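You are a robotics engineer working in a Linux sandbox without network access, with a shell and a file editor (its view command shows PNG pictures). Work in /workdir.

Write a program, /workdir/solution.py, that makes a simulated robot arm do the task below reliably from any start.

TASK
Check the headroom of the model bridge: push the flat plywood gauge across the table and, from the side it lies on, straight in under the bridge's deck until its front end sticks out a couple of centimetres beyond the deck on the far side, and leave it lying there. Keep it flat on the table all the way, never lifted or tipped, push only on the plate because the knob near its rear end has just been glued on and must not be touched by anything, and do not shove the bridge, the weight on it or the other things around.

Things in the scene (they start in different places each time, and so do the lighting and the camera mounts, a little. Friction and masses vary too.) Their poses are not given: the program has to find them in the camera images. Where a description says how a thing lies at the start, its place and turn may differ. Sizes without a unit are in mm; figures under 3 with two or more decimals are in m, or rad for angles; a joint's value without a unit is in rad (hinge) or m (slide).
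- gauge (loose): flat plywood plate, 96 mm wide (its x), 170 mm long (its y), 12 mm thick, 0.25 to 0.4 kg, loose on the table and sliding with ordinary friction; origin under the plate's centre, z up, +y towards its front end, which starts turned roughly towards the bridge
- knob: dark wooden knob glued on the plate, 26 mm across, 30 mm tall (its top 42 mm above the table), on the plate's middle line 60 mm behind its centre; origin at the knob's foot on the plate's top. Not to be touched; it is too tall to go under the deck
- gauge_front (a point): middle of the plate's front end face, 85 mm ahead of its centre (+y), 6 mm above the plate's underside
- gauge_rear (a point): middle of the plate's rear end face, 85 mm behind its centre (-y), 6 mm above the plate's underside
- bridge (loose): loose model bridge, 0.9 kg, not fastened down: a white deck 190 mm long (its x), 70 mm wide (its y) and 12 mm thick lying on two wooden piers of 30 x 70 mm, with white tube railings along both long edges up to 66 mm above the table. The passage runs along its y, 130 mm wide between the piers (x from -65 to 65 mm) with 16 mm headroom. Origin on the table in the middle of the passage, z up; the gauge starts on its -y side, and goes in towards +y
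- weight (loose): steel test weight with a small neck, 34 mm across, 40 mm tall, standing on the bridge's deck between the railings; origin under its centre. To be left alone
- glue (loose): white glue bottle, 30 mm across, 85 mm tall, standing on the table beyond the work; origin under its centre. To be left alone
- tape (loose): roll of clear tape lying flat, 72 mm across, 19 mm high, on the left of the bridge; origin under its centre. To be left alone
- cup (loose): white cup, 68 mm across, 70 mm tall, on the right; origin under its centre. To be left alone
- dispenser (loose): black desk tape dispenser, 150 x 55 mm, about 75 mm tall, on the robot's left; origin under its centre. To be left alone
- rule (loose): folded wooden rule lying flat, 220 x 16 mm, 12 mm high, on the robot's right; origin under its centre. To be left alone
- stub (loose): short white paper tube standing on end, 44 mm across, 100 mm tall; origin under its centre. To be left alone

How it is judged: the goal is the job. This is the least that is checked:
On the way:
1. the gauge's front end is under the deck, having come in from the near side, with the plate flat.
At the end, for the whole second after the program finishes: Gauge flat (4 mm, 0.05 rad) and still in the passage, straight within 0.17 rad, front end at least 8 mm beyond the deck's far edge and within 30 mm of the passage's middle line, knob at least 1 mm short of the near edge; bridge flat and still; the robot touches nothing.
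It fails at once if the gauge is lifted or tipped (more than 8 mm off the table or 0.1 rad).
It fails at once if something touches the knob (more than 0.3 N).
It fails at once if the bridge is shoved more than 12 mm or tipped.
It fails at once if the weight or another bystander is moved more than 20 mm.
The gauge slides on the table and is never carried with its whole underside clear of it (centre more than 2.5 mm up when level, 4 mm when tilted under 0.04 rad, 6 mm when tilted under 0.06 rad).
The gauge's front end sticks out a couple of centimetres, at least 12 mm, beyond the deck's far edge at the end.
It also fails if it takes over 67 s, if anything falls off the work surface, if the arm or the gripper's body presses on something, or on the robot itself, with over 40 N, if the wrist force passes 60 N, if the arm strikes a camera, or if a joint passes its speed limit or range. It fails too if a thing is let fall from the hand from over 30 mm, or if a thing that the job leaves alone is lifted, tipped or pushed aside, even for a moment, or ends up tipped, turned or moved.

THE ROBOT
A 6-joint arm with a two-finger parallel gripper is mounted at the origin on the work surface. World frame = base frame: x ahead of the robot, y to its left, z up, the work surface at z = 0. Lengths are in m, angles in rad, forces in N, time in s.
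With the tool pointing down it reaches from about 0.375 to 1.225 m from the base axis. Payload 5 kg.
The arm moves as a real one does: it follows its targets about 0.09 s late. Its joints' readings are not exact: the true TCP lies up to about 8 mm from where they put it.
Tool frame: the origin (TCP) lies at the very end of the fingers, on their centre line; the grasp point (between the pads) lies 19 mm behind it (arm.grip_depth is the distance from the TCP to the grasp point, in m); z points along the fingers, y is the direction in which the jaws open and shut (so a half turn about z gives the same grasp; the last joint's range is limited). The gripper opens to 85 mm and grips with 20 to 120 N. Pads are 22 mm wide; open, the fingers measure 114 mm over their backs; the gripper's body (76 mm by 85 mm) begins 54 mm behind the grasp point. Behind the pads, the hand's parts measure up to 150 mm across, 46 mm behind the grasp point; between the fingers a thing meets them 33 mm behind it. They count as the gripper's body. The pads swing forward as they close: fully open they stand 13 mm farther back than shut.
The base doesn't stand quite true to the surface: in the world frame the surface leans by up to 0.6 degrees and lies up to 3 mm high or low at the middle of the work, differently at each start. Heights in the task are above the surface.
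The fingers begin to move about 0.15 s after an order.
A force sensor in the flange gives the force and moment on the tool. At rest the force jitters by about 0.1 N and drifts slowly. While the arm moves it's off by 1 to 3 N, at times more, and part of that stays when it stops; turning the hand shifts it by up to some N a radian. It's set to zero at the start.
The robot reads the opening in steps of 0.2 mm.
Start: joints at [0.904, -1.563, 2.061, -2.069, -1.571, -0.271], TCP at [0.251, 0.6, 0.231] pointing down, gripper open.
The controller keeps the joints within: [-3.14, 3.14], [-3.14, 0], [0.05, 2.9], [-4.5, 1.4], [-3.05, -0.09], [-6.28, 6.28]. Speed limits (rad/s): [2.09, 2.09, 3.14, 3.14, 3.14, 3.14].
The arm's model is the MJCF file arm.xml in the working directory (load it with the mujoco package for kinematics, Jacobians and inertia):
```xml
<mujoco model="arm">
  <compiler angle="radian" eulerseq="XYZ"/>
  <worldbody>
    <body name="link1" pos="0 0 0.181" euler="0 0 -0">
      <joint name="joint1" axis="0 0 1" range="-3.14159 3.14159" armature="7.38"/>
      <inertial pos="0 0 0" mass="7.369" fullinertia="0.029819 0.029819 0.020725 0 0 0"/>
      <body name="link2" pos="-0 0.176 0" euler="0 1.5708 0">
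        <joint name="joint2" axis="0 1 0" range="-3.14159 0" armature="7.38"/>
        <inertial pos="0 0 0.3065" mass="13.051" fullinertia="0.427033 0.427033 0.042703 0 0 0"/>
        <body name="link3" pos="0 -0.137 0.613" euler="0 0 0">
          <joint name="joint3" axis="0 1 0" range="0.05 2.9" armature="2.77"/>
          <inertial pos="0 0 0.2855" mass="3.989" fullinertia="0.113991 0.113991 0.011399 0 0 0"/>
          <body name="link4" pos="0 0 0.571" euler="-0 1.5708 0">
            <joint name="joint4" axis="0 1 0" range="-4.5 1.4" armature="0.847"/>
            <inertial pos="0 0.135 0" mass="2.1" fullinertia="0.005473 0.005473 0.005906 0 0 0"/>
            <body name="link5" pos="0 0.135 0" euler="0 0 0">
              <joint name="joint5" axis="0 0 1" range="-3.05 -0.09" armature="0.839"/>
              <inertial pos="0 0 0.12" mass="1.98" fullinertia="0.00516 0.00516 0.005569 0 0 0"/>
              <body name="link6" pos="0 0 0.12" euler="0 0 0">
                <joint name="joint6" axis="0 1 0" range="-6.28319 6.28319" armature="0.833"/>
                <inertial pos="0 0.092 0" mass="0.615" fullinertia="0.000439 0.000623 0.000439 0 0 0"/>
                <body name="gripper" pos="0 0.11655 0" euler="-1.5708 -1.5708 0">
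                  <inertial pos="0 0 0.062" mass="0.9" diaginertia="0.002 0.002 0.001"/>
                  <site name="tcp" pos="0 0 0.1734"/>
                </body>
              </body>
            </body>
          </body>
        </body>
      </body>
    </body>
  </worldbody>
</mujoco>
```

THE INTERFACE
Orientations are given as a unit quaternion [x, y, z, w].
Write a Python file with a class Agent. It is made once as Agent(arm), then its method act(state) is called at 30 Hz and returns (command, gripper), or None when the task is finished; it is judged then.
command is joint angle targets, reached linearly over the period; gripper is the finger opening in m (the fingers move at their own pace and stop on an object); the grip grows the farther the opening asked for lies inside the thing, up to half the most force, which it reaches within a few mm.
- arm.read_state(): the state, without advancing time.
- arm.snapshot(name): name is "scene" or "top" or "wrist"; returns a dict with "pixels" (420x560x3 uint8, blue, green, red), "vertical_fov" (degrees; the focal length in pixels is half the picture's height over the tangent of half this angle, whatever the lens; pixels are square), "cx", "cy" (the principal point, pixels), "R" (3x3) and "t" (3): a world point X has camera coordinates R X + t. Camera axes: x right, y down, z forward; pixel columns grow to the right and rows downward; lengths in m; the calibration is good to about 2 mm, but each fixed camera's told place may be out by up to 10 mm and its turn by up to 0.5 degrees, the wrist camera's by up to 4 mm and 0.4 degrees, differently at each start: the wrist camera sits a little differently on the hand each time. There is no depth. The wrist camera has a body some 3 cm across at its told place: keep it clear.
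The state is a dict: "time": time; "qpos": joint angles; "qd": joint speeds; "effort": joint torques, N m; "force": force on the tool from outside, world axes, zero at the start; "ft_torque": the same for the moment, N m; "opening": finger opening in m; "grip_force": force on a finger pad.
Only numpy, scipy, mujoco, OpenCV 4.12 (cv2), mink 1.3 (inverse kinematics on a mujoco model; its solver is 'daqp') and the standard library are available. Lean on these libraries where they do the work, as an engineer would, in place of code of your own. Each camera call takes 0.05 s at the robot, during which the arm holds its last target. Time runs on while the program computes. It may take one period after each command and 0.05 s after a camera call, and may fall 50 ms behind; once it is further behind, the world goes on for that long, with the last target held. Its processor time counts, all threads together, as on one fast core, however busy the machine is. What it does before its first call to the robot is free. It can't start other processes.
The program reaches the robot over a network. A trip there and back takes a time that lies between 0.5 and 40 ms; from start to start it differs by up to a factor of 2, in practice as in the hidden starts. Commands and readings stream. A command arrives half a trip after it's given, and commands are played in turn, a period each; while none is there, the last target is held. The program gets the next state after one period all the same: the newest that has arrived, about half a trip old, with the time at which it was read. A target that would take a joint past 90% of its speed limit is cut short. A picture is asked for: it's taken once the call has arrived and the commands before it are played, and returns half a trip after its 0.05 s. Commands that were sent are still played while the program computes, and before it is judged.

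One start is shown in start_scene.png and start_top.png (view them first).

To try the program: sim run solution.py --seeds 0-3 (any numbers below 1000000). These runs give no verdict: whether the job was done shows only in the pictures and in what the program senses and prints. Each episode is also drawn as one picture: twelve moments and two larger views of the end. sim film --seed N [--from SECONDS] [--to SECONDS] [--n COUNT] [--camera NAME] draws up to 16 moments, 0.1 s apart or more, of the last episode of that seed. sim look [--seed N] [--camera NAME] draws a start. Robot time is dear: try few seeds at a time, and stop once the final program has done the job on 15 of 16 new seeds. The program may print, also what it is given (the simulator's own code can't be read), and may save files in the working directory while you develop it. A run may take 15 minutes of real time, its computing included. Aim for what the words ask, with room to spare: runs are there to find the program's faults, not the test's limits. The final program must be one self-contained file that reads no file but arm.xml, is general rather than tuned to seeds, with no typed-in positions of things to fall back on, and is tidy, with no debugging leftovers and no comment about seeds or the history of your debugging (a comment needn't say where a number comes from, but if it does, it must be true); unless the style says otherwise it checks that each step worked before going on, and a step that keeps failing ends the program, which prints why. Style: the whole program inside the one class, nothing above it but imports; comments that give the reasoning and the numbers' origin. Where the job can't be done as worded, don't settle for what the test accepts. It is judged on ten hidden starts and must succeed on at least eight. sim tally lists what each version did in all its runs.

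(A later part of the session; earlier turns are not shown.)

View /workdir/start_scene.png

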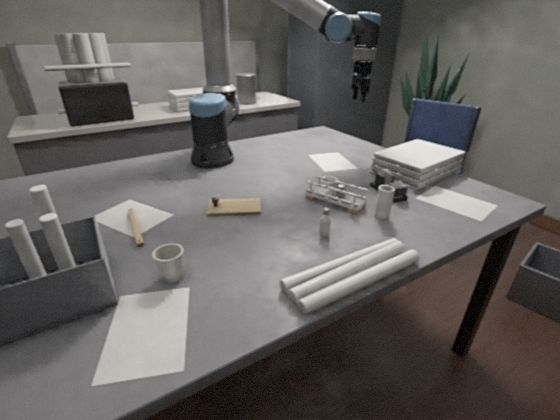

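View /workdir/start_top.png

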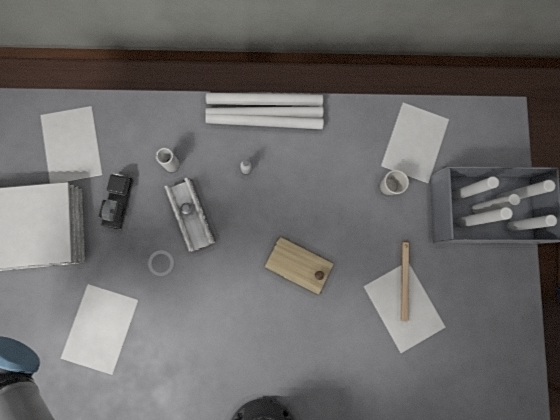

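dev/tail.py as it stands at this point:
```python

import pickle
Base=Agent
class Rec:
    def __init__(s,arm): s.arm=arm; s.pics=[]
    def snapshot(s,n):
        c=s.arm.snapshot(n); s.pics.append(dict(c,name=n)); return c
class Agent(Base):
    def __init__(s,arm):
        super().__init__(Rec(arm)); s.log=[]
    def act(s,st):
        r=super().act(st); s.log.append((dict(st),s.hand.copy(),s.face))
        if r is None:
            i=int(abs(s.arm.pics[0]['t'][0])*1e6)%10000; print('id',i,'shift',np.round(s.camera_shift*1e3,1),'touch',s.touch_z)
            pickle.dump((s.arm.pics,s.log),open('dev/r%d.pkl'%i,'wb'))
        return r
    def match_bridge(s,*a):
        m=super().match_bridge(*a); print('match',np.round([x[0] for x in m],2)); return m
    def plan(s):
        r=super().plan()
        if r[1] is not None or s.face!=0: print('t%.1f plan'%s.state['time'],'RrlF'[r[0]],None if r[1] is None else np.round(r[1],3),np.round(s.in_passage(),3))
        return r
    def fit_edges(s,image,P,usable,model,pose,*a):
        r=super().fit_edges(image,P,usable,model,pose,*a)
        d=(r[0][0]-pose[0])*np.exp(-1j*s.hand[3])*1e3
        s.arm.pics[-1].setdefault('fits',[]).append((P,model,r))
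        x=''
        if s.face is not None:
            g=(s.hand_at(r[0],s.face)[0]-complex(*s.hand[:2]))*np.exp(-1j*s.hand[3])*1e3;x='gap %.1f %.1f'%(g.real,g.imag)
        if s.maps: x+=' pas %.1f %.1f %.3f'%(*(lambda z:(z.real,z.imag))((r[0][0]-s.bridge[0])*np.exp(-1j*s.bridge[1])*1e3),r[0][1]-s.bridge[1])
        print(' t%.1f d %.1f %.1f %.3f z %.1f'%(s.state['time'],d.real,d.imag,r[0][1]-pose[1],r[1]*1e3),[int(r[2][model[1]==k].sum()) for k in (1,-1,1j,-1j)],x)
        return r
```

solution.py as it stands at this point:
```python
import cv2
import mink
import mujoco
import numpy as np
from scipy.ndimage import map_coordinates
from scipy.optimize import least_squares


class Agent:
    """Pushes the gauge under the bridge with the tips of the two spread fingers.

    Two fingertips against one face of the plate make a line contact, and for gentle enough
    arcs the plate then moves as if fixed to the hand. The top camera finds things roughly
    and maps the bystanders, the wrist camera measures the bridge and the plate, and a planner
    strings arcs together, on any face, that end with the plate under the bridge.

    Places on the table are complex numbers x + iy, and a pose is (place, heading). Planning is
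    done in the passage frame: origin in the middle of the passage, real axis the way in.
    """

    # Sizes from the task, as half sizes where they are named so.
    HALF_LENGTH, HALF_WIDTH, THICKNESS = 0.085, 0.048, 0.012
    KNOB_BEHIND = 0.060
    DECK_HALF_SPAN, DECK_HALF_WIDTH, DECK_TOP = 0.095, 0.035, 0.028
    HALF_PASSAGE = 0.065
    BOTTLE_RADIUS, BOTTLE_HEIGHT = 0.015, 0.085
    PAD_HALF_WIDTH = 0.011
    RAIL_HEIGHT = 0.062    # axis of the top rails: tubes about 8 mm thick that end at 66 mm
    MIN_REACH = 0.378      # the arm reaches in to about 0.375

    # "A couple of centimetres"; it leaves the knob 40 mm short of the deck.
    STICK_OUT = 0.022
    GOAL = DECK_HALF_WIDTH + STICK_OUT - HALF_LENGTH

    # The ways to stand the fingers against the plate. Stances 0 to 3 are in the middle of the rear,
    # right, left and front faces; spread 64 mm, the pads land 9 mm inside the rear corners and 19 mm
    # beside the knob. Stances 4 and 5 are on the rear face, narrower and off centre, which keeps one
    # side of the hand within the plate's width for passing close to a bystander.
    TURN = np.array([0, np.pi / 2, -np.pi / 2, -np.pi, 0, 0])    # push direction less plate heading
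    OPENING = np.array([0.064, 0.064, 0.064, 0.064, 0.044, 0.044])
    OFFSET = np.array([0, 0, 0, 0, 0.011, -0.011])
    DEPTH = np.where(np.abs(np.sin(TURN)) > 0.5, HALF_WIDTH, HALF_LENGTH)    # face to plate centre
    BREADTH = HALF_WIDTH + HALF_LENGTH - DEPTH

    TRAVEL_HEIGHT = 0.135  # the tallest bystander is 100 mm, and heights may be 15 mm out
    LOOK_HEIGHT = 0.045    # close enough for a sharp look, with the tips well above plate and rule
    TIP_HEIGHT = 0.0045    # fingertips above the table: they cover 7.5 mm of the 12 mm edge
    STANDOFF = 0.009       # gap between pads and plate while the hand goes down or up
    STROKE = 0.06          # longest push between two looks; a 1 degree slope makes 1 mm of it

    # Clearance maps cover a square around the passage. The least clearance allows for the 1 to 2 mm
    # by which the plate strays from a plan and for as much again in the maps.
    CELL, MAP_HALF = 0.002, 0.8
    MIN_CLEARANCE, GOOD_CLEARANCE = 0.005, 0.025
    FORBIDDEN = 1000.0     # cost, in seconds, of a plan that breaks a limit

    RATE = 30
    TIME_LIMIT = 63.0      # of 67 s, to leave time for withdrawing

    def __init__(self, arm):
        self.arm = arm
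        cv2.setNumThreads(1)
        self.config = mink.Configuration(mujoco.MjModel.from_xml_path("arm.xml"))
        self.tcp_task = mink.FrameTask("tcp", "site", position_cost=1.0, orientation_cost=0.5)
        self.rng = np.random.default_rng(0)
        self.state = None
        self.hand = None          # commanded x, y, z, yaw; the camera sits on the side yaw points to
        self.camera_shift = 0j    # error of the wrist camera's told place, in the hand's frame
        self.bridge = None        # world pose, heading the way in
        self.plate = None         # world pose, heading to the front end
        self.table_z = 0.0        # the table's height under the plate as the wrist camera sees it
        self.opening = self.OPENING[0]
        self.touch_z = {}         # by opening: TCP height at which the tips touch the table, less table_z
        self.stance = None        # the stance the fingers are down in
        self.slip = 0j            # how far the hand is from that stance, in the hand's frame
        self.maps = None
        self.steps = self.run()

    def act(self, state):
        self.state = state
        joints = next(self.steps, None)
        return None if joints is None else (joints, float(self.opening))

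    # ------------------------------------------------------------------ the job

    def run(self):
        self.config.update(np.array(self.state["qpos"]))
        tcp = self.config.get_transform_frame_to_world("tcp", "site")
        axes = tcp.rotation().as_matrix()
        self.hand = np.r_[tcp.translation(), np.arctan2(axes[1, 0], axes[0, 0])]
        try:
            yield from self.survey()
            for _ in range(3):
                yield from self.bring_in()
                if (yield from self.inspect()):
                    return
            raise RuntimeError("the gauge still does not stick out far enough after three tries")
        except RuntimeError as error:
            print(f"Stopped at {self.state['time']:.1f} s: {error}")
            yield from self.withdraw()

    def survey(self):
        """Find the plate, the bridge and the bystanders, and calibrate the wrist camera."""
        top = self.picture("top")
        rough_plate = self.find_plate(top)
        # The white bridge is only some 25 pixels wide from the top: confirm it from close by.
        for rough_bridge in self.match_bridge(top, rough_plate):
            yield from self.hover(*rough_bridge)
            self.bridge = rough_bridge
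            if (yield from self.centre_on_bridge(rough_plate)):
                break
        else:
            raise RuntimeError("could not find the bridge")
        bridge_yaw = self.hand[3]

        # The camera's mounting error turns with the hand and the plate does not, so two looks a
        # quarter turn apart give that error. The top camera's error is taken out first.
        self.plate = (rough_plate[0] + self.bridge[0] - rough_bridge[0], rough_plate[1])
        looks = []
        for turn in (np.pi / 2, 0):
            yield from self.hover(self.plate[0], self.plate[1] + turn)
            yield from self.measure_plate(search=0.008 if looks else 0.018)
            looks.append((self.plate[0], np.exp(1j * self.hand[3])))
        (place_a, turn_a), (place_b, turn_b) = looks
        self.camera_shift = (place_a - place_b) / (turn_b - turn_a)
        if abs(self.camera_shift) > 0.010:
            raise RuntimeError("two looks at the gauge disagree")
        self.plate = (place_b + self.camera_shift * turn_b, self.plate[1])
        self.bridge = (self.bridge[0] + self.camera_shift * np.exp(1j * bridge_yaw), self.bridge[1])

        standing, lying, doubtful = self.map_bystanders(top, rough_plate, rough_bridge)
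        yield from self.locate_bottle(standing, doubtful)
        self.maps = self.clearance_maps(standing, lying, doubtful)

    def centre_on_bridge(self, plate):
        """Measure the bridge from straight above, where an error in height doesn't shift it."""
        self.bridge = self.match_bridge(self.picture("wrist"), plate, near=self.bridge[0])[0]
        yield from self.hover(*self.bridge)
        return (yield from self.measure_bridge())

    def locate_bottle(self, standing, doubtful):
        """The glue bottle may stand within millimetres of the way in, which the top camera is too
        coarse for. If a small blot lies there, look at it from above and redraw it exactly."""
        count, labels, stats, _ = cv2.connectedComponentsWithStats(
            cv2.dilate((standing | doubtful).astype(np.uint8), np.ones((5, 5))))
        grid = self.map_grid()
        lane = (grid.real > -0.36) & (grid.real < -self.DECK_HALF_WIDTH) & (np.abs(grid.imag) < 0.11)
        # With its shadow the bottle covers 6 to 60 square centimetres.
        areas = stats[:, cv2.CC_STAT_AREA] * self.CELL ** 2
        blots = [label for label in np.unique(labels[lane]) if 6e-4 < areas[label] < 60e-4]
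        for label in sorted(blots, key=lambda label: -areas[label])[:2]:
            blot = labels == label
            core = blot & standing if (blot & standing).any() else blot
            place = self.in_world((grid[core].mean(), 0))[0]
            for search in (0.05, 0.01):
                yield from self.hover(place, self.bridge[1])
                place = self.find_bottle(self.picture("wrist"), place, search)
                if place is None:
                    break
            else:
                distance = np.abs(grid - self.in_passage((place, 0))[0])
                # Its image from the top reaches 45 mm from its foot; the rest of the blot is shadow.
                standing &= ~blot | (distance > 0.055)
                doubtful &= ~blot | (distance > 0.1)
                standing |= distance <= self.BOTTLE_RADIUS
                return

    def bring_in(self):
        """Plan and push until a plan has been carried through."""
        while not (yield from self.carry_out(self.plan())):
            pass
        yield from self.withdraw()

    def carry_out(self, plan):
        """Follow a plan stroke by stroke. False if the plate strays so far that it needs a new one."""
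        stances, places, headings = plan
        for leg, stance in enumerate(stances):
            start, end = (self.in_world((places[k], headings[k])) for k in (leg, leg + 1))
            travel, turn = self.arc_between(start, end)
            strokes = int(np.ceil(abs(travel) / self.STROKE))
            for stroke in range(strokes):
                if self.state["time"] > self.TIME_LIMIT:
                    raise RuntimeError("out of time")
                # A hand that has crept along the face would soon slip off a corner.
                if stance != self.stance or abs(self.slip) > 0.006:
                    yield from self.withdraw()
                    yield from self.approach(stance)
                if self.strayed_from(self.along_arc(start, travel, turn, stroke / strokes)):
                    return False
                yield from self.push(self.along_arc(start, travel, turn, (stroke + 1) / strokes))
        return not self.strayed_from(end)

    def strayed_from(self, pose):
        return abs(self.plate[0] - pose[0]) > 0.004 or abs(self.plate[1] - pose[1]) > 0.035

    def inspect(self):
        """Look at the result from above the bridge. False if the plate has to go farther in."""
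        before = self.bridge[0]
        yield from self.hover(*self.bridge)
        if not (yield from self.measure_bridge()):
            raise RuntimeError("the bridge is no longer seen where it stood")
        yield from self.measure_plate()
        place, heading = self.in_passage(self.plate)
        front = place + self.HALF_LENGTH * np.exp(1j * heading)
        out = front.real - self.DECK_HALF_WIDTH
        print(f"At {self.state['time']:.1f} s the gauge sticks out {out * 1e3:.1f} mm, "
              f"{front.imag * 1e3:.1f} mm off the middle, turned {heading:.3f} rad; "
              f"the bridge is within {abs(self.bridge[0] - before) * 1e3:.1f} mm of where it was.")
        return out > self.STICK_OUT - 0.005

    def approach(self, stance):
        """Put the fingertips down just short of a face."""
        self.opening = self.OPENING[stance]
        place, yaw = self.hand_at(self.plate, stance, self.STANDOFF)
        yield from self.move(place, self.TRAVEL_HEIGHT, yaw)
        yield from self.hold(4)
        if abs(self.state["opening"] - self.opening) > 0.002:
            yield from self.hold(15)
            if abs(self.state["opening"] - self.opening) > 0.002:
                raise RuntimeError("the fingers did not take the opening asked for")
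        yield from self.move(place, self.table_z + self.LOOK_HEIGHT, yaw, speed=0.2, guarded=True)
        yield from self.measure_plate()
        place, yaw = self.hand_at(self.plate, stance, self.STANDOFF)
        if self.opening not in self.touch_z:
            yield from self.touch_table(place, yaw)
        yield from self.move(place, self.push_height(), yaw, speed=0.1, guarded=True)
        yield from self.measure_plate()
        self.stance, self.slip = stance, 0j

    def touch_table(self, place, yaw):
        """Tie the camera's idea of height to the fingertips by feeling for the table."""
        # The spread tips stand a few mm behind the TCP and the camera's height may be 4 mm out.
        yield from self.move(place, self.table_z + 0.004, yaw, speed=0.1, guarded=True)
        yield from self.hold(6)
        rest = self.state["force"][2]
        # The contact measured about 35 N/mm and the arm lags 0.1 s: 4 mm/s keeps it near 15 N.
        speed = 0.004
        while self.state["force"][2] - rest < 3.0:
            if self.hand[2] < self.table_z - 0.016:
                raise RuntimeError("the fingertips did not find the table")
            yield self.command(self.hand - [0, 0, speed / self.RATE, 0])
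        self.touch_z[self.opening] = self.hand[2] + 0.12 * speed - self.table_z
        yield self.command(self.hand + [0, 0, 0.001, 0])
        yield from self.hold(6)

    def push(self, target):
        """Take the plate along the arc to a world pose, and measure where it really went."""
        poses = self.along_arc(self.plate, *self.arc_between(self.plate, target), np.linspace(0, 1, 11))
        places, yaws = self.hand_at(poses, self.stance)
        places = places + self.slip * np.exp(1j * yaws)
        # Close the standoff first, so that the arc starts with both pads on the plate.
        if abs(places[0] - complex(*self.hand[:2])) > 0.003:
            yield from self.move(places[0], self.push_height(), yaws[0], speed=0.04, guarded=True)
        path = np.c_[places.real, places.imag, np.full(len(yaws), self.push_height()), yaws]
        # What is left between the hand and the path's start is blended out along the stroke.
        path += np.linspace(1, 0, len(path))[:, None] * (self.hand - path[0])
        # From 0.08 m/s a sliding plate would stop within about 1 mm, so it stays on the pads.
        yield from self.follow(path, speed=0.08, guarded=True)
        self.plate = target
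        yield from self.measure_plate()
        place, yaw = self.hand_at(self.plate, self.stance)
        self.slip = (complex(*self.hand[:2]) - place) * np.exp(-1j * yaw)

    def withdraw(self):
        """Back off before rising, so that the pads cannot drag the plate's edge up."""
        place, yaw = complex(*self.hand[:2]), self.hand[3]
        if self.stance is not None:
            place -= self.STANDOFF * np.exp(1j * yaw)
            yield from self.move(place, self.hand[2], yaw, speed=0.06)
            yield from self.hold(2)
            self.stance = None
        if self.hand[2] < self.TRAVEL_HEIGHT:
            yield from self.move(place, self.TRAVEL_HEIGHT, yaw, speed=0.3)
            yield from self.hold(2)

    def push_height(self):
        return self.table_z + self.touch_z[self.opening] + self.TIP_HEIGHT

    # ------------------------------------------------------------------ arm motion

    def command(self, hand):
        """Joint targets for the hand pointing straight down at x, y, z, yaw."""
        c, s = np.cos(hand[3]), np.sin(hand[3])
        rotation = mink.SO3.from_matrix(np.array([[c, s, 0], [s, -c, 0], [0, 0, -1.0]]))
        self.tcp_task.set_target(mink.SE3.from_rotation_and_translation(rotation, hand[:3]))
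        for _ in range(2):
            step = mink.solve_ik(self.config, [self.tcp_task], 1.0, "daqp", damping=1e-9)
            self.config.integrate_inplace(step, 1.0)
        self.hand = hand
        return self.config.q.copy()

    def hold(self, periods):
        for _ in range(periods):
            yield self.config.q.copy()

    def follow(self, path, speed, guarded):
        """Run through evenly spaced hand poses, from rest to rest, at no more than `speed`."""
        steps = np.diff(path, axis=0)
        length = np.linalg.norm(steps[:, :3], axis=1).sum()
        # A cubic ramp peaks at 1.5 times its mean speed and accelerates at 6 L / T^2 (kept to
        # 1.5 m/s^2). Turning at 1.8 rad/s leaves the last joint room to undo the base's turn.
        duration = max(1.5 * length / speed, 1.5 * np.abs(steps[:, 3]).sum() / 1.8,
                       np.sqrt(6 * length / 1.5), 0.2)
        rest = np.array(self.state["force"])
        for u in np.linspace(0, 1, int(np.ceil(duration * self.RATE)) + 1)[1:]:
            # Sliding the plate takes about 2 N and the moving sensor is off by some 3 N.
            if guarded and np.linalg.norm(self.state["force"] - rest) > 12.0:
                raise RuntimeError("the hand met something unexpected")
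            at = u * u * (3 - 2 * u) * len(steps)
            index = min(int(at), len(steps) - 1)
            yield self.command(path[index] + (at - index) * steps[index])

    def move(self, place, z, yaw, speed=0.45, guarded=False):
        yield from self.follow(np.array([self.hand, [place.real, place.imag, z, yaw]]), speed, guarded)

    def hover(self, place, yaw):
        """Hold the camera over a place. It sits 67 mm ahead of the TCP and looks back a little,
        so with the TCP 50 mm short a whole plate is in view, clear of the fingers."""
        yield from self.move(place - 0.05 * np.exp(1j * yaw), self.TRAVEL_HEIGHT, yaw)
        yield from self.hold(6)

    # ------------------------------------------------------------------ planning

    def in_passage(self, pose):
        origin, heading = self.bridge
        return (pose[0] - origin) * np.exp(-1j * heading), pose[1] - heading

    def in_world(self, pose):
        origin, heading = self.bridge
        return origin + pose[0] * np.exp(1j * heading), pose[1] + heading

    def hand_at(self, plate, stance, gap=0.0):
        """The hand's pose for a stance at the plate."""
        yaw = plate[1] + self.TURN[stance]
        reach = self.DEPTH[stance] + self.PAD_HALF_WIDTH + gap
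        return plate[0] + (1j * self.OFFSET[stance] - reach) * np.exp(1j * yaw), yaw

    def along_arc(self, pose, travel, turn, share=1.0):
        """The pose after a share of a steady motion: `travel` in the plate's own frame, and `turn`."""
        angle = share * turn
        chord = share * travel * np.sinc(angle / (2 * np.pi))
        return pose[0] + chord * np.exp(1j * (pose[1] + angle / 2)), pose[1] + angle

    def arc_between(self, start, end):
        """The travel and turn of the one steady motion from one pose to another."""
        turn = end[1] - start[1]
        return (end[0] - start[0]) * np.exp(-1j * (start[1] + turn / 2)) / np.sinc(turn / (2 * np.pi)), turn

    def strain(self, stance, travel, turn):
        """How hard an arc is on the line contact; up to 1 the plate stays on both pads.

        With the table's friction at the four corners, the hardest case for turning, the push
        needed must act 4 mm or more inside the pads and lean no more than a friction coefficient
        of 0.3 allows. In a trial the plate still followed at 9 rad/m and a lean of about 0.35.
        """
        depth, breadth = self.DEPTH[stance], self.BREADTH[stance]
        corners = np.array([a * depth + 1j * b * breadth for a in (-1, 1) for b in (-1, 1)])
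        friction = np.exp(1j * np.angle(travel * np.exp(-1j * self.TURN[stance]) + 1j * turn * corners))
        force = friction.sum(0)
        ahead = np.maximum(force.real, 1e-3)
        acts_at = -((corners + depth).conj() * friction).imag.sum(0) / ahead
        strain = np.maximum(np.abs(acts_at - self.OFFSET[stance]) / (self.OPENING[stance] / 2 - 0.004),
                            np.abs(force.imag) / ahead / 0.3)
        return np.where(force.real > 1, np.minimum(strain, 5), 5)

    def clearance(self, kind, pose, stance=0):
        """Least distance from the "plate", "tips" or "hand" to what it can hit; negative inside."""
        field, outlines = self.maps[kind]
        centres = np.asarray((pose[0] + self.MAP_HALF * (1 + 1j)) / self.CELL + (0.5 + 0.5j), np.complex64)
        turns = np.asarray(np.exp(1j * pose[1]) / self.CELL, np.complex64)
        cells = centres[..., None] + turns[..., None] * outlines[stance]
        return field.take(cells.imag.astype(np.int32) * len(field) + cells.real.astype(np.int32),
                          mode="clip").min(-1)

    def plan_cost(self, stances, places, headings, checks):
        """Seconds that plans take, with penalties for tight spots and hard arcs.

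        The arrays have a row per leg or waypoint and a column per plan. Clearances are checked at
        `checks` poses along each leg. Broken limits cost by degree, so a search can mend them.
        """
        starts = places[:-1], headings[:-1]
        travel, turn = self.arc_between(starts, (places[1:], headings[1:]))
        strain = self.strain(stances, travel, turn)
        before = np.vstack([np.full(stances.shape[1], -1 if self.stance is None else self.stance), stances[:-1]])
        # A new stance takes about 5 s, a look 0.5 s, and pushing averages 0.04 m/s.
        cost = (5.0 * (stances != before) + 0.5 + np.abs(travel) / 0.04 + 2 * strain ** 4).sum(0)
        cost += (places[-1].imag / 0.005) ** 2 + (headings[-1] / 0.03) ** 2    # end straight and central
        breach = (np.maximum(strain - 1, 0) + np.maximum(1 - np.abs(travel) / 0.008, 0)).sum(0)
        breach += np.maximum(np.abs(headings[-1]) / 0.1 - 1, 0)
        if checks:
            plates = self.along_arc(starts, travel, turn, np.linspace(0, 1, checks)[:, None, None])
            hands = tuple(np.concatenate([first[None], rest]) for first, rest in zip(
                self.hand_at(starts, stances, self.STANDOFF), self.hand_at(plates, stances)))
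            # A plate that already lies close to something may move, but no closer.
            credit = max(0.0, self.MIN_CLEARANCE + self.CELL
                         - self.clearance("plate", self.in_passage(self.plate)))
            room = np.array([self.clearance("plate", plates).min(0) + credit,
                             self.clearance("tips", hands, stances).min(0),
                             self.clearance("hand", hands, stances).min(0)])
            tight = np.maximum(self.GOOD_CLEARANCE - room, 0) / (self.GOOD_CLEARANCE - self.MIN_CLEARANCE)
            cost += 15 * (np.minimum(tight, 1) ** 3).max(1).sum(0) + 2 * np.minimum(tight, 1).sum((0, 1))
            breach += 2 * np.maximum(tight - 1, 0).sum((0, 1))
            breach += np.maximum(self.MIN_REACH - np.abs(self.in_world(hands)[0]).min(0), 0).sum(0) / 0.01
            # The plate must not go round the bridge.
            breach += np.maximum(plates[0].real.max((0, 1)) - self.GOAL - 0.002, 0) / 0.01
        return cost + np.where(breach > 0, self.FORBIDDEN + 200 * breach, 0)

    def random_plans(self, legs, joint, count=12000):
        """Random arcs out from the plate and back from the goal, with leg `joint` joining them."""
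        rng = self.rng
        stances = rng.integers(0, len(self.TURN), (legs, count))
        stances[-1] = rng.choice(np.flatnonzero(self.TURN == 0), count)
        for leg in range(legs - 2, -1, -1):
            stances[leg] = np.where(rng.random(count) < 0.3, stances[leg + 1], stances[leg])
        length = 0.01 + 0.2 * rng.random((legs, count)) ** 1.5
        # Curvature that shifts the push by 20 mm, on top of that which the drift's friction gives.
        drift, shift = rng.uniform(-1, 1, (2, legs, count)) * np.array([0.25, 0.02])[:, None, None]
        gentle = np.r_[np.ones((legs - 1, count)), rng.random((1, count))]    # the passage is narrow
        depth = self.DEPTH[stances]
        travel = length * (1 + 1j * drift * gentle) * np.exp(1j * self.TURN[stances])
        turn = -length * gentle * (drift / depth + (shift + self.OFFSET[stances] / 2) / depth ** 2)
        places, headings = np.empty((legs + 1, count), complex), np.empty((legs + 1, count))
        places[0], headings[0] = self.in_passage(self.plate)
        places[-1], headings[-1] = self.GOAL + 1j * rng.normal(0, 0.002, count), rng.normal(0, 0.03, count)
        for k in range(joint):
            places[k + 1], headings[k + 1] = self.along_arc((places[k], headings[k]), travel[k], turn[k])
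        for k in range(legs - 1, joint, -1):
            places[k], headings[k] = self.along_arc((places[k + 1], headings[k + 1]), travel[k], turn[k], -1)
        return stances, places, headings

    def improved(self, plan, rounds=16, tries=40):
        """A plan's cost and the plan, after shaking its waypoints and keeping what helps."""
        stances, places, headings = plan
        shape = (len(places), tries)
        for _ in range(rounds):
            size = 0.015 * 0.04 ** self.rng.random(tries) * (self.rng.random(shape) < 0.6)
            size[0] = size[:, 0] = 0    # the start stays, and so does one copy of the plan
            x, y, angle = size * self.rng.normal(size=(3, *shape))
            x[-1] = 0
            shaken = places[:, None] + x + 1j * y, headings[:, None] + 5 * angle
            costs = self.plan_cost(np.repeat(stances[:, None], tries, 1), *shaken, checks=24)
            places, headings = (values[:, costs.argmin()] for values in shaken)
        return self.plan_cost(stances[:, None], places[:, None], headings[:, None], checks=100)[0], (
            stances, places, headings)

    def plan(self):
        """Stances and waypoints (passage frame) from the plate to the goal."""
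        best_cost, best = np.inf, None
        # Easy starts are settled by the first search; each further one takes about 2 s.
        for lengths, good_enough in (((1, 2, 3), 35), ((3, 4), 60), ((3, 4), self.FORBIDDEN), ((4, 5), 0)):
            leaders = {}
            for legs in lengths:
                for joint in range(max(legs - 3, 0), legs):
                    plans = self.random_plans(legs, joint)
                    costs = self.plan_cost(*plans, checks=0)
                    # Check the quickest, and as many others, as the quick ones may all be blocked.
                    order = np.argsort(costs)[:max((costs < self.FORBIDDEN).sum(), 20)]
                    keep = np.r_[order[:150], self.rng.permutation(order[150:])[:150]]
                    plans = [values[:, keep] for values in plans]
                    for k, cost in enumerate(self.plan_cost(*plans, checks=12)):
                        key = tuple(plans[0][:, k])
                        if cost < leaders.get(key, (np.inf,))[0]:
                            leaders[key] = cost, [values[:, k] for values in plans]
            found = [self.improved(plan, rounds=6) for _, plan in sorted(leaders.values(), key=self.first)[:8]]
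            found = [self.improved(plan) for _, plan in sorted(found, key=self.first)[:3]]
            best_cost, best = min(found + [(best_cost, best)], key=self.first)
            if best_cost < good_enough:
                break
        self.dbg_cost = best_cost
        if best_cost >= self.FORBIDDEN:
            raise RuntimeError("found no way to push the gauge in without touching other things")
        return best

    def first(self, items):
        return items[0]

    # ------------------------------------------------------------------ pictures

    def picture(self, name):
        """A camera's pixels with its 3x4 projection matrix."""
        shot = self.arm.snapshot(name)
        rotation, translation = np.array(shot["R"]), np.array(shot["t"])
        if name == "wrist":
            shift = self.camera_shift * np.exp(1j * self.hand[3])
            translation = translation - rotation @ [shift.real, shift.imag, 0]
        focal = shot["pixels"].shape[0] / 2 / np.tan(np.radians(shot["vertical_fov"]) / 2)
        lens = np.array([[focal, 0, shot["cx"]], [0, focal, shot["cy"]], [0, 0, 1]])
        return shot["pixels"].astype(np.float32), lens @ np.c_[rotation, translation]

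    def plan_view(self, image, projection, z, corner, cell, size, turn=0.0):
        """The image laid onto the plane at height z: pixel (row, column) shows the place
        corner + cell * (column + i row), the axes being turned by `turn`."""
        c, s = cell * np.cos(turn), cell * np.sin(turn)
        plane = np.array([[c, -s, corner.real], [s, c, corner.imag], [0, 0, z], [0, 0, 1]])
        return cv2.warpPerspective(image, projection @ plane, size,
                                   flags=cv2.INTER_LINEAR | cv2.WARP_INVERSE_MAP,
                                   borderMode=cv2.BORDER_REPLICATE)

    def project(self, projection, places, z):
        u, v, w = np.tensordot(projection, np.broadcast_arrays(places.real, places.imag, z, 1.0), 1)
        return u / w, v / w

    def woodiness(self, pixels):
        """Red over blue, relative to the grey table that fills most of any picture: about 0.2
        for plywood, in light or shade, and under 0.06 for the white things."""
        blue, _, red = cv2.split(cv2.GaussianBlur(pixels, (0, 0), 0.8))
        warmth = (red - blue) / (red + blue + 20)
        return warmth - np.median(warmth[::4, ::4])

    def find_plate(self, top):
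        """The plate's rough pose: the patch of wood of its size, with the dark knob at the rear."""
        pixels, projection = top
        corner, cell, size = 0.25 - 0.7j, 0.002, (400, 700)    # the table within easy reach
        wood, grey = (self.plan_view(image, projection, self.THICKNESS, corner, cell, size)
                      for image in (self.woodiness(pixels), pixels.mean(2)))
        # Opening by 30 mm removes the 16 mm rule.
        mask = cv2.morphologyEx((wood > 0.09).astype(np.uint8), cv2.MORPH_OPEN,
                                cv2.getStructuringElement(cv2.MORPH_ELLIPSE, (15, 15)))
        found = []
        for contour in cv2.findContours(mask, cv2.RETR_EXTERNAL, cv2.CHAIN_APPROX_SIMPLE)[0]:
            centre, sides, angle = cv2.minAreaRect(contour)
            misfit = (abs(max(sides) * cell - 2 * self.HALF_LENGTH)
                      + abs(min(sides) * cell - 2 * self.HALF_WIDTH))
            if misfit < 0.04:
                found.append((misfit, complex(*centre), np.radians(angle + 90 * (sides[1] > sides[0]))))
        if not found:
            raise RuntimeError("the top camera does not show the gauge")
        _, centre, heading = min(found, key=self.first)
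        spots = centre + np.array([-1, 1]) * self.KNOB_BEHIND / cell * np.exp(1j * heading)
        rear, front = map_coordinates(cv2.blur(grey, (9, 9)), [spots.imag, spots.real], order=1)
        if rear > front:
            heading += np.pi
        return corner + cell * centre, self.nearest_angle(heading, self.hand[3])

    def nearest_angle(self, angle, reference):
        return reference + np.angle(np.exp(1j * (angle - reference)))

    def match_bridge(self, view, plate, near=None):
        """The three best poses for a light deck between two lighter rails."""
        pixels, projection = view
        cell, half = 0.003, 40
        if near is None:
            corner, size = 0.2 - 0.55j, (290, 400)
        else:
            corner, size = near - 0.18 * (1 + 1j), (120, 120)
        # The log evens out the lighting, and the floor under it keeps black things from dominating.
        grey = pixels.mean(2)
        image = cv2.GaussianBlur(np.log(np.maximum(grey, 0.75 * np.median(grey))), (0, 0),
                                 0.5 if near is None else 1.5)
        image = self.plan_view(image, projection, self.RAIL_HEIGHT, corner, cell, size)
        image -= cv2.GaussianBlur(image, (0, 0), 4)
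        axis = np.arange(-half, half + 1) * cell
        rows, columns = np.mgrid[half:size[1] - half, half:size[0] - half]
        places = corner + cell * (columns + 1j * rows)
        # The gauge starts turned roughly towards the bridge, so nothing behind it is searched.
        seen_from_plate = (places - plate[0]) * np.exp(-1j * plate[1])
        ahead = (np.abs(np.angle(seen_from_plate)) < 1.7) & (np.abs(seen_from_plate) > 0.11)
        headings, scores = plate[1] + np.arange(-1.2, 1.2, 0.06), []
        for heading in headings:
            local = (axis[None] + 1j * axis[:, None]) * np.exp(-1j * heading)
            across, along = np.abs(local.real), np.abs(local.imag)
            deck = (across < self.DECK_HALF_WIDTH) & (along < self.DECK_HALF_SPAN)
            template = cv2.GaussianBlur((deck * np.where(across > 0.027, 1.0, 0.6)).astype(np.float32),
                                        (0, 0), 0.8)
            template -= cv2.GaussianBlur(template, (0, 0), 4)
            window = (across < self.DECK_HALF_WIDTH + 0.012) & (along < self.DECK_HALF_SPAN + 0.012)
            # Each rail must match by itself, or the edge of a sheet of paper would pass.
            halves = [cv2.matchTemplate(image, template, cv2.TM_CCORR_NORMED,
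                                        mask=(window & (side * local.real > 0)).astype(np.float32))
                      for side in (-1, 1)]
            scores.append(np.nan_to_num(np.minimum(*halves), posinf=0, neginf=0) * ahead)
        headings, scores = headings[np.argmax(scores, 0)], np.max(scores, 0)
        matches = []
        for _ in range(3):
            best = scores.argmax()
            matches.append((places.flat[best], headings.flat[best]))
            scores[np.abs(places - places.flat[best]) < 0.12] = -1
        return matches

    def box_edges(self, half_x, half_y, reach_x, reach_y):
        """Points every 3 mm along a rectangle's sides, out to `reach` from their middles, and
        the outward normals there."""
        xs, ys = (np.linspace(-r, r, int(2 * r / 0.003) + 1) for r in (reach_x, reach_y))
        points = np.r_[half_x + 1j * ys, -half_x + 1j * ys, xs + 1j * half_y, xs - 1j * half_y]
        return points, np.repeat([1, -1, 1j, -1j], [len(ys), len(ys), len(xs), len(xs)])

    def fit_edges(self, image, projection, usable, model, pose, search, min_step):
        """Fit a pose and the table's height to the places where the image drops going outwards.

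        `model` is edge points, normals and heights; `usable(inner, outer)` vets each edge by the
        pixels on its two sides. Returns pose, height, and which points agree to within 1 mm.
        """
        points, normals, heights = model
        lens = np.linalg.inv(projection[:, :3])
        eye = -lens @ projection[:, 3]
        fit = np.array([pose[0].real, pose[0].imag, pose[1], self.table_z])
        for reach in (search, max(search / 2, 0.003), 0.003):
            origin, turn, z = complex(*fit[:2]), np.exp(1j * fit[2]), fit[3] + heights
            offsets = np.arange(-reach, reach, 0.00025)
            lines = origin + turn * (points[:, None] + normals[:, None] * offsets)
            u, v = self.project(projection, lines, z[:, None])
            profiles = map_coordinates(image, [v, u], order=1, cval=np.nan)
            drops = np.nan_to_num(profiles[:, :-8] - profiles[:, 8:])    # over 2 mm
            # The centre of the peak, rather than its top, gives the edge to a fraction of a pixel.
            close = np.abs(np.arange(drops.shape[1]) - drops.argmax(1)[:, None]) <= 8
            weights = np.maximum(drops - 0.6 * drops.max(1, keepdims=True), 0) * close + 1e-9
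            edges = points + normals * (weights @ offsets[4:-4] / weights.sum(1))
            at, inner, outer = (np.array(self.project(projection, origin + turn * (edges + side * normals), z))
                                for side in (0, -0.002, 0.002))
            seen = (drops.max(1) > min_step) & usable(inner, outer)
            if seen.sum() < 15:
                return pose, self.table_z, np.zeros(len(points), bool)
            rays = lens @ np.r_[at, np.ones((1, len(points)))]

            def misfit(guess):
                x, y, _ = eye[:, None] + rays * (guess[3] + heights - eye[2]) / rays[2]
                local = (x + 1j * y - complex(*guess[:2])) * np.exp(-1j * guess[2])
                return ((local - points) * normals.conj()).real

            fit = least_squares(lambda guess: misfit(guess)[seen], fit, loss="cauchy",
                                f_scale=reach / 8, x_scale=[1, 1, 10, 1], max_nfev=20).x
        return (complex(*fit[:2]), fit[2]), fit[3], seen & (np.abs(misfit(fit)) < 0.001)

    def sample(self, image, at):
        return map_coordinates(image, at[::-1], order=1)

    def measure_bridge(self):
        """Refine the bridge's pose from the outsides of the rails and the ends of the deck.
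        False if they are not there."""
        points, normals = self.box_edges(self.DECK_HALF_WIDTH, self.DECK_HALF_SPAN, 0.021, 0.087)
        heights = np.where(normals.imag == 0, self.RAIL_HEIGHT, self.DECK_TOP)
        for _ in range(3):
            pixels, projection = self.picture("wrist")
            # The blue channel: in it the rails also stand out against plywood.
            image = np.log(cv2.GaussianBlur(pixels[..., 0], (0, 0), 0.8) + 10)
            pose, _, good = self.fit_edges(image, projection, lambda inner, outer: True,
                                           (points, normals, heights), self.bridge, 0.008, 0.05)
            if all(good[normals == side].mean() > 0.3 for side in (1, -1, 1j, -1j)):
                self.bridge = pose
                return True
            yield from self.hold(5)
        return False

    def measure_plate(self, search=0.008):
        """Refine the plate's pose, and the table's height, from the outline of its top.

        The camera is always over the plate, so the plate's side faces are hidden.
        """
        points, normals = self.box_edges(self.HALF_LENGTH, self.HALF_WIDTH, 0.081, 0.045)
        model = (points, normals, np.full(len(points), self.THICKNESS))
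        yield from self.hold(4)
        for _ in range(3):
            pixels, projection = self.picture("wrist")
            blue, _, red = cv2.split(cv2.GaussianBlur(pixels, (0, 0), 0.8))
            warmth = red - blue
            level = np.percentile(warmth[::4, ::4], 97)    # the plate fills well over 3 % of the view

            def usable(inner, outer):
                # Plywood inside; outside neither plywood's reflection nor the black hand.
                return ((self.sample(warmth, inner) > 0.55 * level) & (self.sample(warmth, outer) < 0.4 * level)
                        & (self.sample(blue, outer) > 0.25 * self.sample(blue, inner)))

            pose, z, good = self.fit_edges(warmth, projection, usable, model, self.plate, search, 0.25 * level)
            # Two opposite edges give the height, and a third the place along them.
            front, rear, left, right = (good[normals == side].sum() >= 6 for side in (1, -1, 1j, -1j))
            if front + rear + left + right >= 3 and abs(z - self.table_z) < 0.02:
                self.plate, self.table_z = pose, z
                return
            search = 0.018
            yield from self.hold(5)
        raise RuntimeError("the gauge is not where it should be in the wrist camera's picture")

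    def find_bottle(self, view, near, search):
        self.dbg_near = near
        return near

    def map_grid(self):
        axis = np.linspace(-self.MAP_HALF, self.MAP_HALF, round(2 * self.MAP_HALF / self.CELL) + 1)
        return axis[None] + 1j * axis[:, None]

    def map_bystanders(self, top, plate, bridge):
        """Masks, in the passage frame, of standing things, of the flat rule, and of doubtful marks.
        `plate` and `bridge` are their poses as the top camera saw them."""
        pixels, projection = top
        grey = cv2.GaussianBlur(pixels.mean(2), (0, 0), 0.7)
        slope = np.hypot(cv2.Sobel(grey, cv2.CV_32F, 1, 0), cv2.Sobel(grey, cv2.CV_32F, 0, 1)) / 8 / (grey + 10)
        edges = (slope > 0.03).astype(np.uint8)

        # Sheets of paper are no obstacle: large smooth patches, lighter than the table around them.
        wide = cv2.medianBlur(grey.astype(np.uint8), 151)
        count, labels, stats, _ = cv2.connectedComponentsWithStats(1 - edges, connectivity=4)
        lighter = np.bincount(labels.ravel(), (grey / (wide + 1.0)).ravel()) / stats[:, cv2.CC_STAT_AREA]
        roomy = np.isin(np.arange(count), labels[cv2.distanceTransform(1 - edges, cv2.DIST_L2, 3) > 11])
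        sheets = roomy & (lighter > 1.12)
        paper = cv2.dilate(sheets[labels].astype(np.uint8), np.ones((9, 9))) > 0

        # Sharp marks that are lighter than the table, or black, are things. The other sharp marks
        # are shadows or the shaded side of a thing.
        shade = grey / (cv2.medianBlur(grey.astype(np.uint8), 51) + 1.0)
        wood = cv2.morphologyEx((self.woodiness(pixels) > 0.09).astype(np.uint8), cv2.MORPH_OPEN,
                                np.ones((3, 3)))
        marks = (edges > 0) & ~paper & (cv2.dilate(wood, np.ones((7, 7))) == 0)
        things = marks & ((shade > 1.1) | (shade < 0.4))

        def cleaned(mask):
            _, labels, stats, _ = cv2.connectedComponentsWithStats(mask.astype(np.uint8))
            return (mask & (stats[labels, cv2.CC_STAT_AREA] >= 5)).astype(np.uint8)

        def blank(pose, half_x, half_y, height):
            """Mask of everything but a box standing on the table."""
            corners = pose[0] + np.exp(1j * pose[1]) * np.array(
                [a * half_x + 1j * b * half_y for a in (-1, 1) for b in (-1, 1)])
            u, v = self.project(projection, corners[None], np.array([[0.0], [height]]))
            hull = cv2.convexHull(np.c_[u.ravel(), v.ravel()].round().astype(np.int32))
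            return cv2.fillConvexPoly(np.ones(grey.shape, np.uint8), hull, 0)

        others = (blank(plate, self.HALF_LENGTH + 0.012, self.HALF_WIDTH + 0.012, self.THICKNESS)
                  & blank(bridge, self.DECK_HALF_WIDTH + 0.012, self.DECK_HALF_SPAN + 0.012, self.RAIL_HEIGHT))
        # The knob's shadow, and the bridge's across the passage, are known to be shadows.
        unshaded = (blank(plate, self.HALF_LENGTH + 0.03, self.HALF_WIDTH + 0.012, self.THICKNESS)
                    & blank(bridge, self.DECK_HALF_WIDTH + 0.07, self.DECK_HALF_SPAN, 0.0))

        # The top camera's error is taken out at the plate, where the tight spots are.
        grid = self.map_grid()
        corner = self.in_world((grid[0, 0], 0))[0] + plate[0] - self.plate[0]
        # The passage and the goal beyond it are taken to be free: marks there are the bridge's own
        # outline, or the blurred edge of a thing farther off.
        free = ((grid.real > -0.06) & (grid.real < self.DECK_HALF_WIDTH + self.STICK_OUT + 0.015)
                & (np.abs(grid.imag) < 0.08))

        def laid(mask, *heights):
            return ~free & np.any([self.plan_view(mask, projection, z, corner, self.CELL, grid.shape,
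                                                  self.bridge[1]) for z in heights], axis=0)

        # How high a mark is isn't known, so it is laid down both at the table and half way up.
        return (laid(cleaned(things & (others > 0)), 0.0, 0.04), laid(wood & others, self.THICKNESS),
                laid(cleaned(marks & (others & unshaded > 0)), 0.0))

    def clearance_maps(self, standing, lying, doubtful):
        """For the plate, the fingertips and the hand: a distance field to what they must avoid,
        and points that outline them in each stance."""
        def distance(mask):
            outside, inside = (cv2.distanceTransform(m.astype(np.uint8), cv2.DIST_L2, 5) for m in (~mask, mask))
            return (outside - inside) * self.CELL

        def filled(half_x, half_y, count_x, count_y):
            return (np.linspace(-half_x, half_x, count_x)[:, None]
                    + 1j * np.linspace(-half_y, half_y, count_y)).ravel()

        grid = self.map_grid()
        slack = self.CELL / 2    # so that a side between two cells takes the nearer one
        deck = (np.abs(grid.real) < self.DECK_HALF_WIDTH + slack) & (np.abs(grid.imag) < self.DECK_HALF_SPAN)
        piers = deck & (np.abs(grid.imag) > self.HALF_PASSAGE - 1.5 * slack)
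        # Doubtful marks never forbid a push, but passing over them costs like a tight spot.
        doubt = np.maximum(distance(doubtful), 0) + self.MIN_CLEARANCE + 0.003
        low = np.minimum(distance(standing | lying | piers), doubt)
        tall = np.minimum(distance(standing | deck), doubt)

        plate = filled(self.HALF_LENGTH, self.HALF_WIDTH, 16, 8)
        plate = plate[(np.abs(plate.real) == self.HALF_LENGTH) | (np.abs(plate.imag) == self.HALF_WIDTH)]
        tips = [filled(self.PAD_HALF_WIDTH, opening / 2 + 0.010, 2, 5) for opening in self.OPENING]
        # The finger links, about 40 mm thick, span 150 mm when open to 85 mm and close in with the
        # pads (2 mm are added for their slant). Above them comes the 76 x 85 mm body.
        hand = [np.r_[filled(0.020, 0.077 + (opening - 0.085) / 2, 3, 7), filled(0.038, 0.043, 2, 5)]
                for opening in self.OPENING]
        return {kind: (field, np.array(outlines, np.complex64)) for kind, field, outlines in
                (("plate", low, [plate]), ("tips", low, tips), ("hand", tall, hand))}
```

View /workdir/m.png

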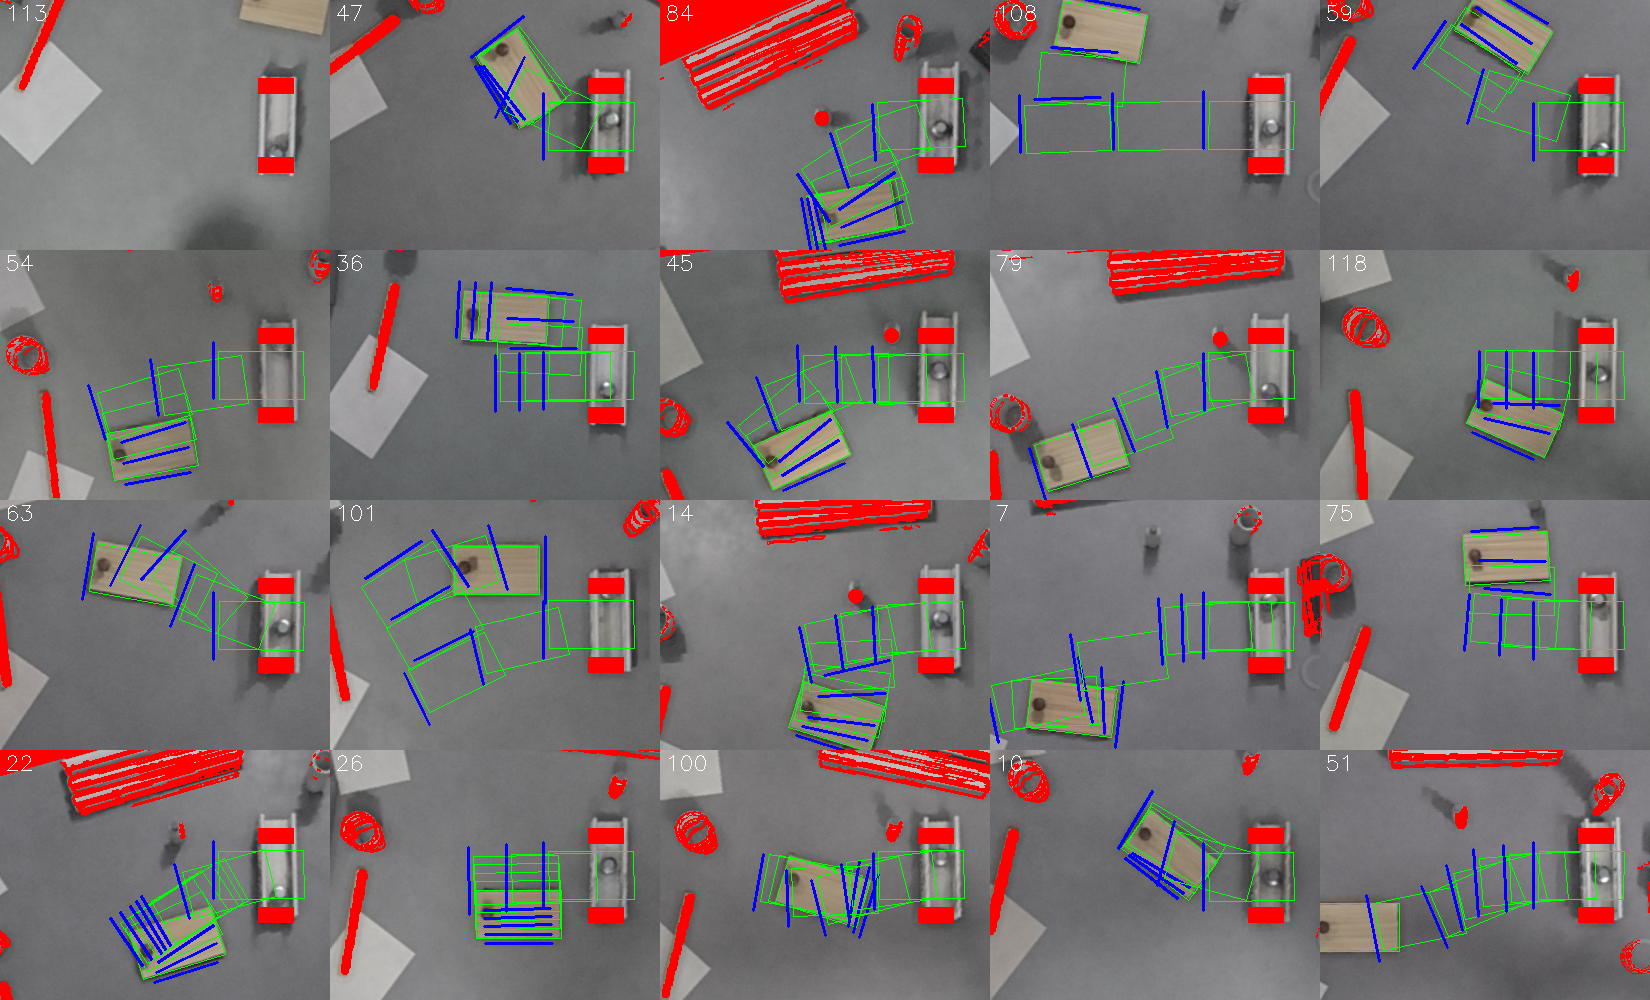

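```bash
cd /workdir; python - <<'E'
s=open('solution.py').read()
a='''            # The plate must not go round the bridge.
            breach += np.maximum(plates[0].real.max((0, 1)) - self.GOAL - 0.002, 0) / 0.01
'''
assert a in s
s=s.replace(a,'''            # Going past the goal would bring the knob up to the deck.
            beyond = (plates[0].real - self.GOAL - 0.002) * (np.abs(plates[0].imag) < self.DECK_HALF_SPAN)
            breach += np.maximum(beyond.max((0, 1)), 0) / 0.01
''')
open('solution.py','w').write(s)
E
cat > dev/tail.py <<'E'

import pickle
Base=Agent
class Rec:
    def __init__(s,arm): s.arm=arm; s.pics=[]
    def snapshot(s,n):
        c=s.arm.snapshot(n); s.pics.append(dict(c,name=n)); return c
class Agent(Base):
    def __init__(s,arm):
        super().__init__(Rec(arm)); s.log=[]; np.set_printoptions(precision=3,suppress=True,linewidth=170,legacy='1.25')
    def act(s,st):
        r=super().act(st); s.log.append((dict(st),s.hand.copy(),s.stance))
        if r is None:
            i=int(abs(s.arm.pics[0]['t'][0])*1e6)%10000; print('id',i,'shift',np.round(s.camera_shift*1e3,1),'touch',s.touch_z)
            pickle.dump((s.arm.pics,s.log),open('dev/r%d.pkl'%i,'wb'))
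        return r
    def find_bottle(s,v,near,*a):
        s.arm.pics[-1]['bottle']=(v[1],near,s.table_z); r=super().find_bottle(v,near,*a); print('bottle',np.round(near,3),r if r is None else np.round(r,4)); return r
    def plan(s):
        r=super().plan(); print('t%.1f plan'%s.state['time'],*r); return r
    def fit_edges(s,image,P,usable,model,pose,*a):
        r=super().fit_edges(image,P,usable,model,pose,*a)
        d=(r[0][0]-pose[0])*np.exp(-1j*s.hand[3])*1e3
        s.arm.pics[-1].setdefault('fits',[]).append((P,model,r))
        x=''
        if s.stance is not None:
            g=(s.hand_at(r[0],s.stance)[0]-complex(*s.hand[:2]))*np.exp(-1j*s.hand[3])*1e3;x='gap %.1f %.1f'%(g.real,g.imag)
        print(' t%.1f d %.1f %.1f %.3f z %.1f'%(s.state['time'],d.real,d.imag,r[0][1]-pose[1],r[1]*1e3),[int(r[2][model[1]==k].sum()) for k in (1,-1,1j,-1j)],x)
        return r
E
cat solution.py dev/tail.py > dev/dbg.py; sim run dev/dbg.py --seeds 24,122
```

```text
seed 24: ran (10.06 s, 0.16 s of it while the program computed)
  peaks (forces smoothed over 0.04 s; joint_speed as a share of its limit): {'wrist_N': 1.77, 'joint_speed': 0.41}
  printed:
     t3.2 d -0.7 5.9 -0.014 z -4.8 [58, 56, 0, 15] 
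     t3.4 d -0.7 5.9 -0.014 z -4.8 [58, 56, 0, 15] 
     t3.6 d -0.7 5.9 -0.014 z -4.8 [58, 56, 0, 15] 
     t5.5 d -0.3 -4.9 -0.014 z -5.1 [30, 30, 0, 5] 
     t5.7 d -0.3 -4.7 -0.014 z -5.2 [30, 30, 0, 5] 
     t5.9 d -0.3 -4.8 -0.014 z -5.2 [30, 30, 0, 5] 
     t8.1 d -0.6 75.0 -0.016 z -5.0 [58, 46, 0, 5] 
     t8.3 d -2.7 -71.7 -0.015 z -3.9 [19, 18, 6, 2] 
     t8.5 d -0.6 74.9 -0.016 z -4.9 [58, 46, 0, 5] 
    Stopped at 8.8 s: could not find the bridge
    id 9525 shift 0j touch {}
seed 122: ran (10.67 s, 0.23 s of it while the program computed)
  peaks (forces smoothed over 0.04 s; joint_speed as a share of its limit): {'wrist_N': 1.3, 'joint_speed': 0.55}
  printed:
     t3.0 d -1.8 3.4 -0.031 z -8.5 [58, 58, 0, 15] 
     t3.3 d -1.8 3.5 -0.031 z -8.5 [58, 58, 0, 15] 
     t3.5 d -1.8 3.5 -0.031 z -8.5 [58, 58, 0, 15] 
     t5.8 d -32.4 -397.6 -0.092 z 51.5 [7, 26, 0, 0] 
     t6.0 d -27.2 -425.7 -0.073 z 50.1 [45, 14, 0, 0] 
     t6.3 d 0.8 -41.6 -0.087 z 51.3 [20, 18, 0, 0] 
     t8.7 d -1.1 -13.2 0.028 z -8.8 [38, 38, 0, 8] 
     t8.9 d -1.1 -13.3 0.028 z -8.8 [38, 39, 0, 7] 
     t9.1 d -1.1 -13.0 0.027 z -8.8 [38, 39, 0, 8] 
    Stopped at 9.4 s: could not find the bridge
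    id 6275 shift 0j touch {}
seed 24 drawn, picture: /workdir/pics/film_5_24.png
seed 122 drawn, picture: /workdir/pics/film_5_122.png
2 run
```

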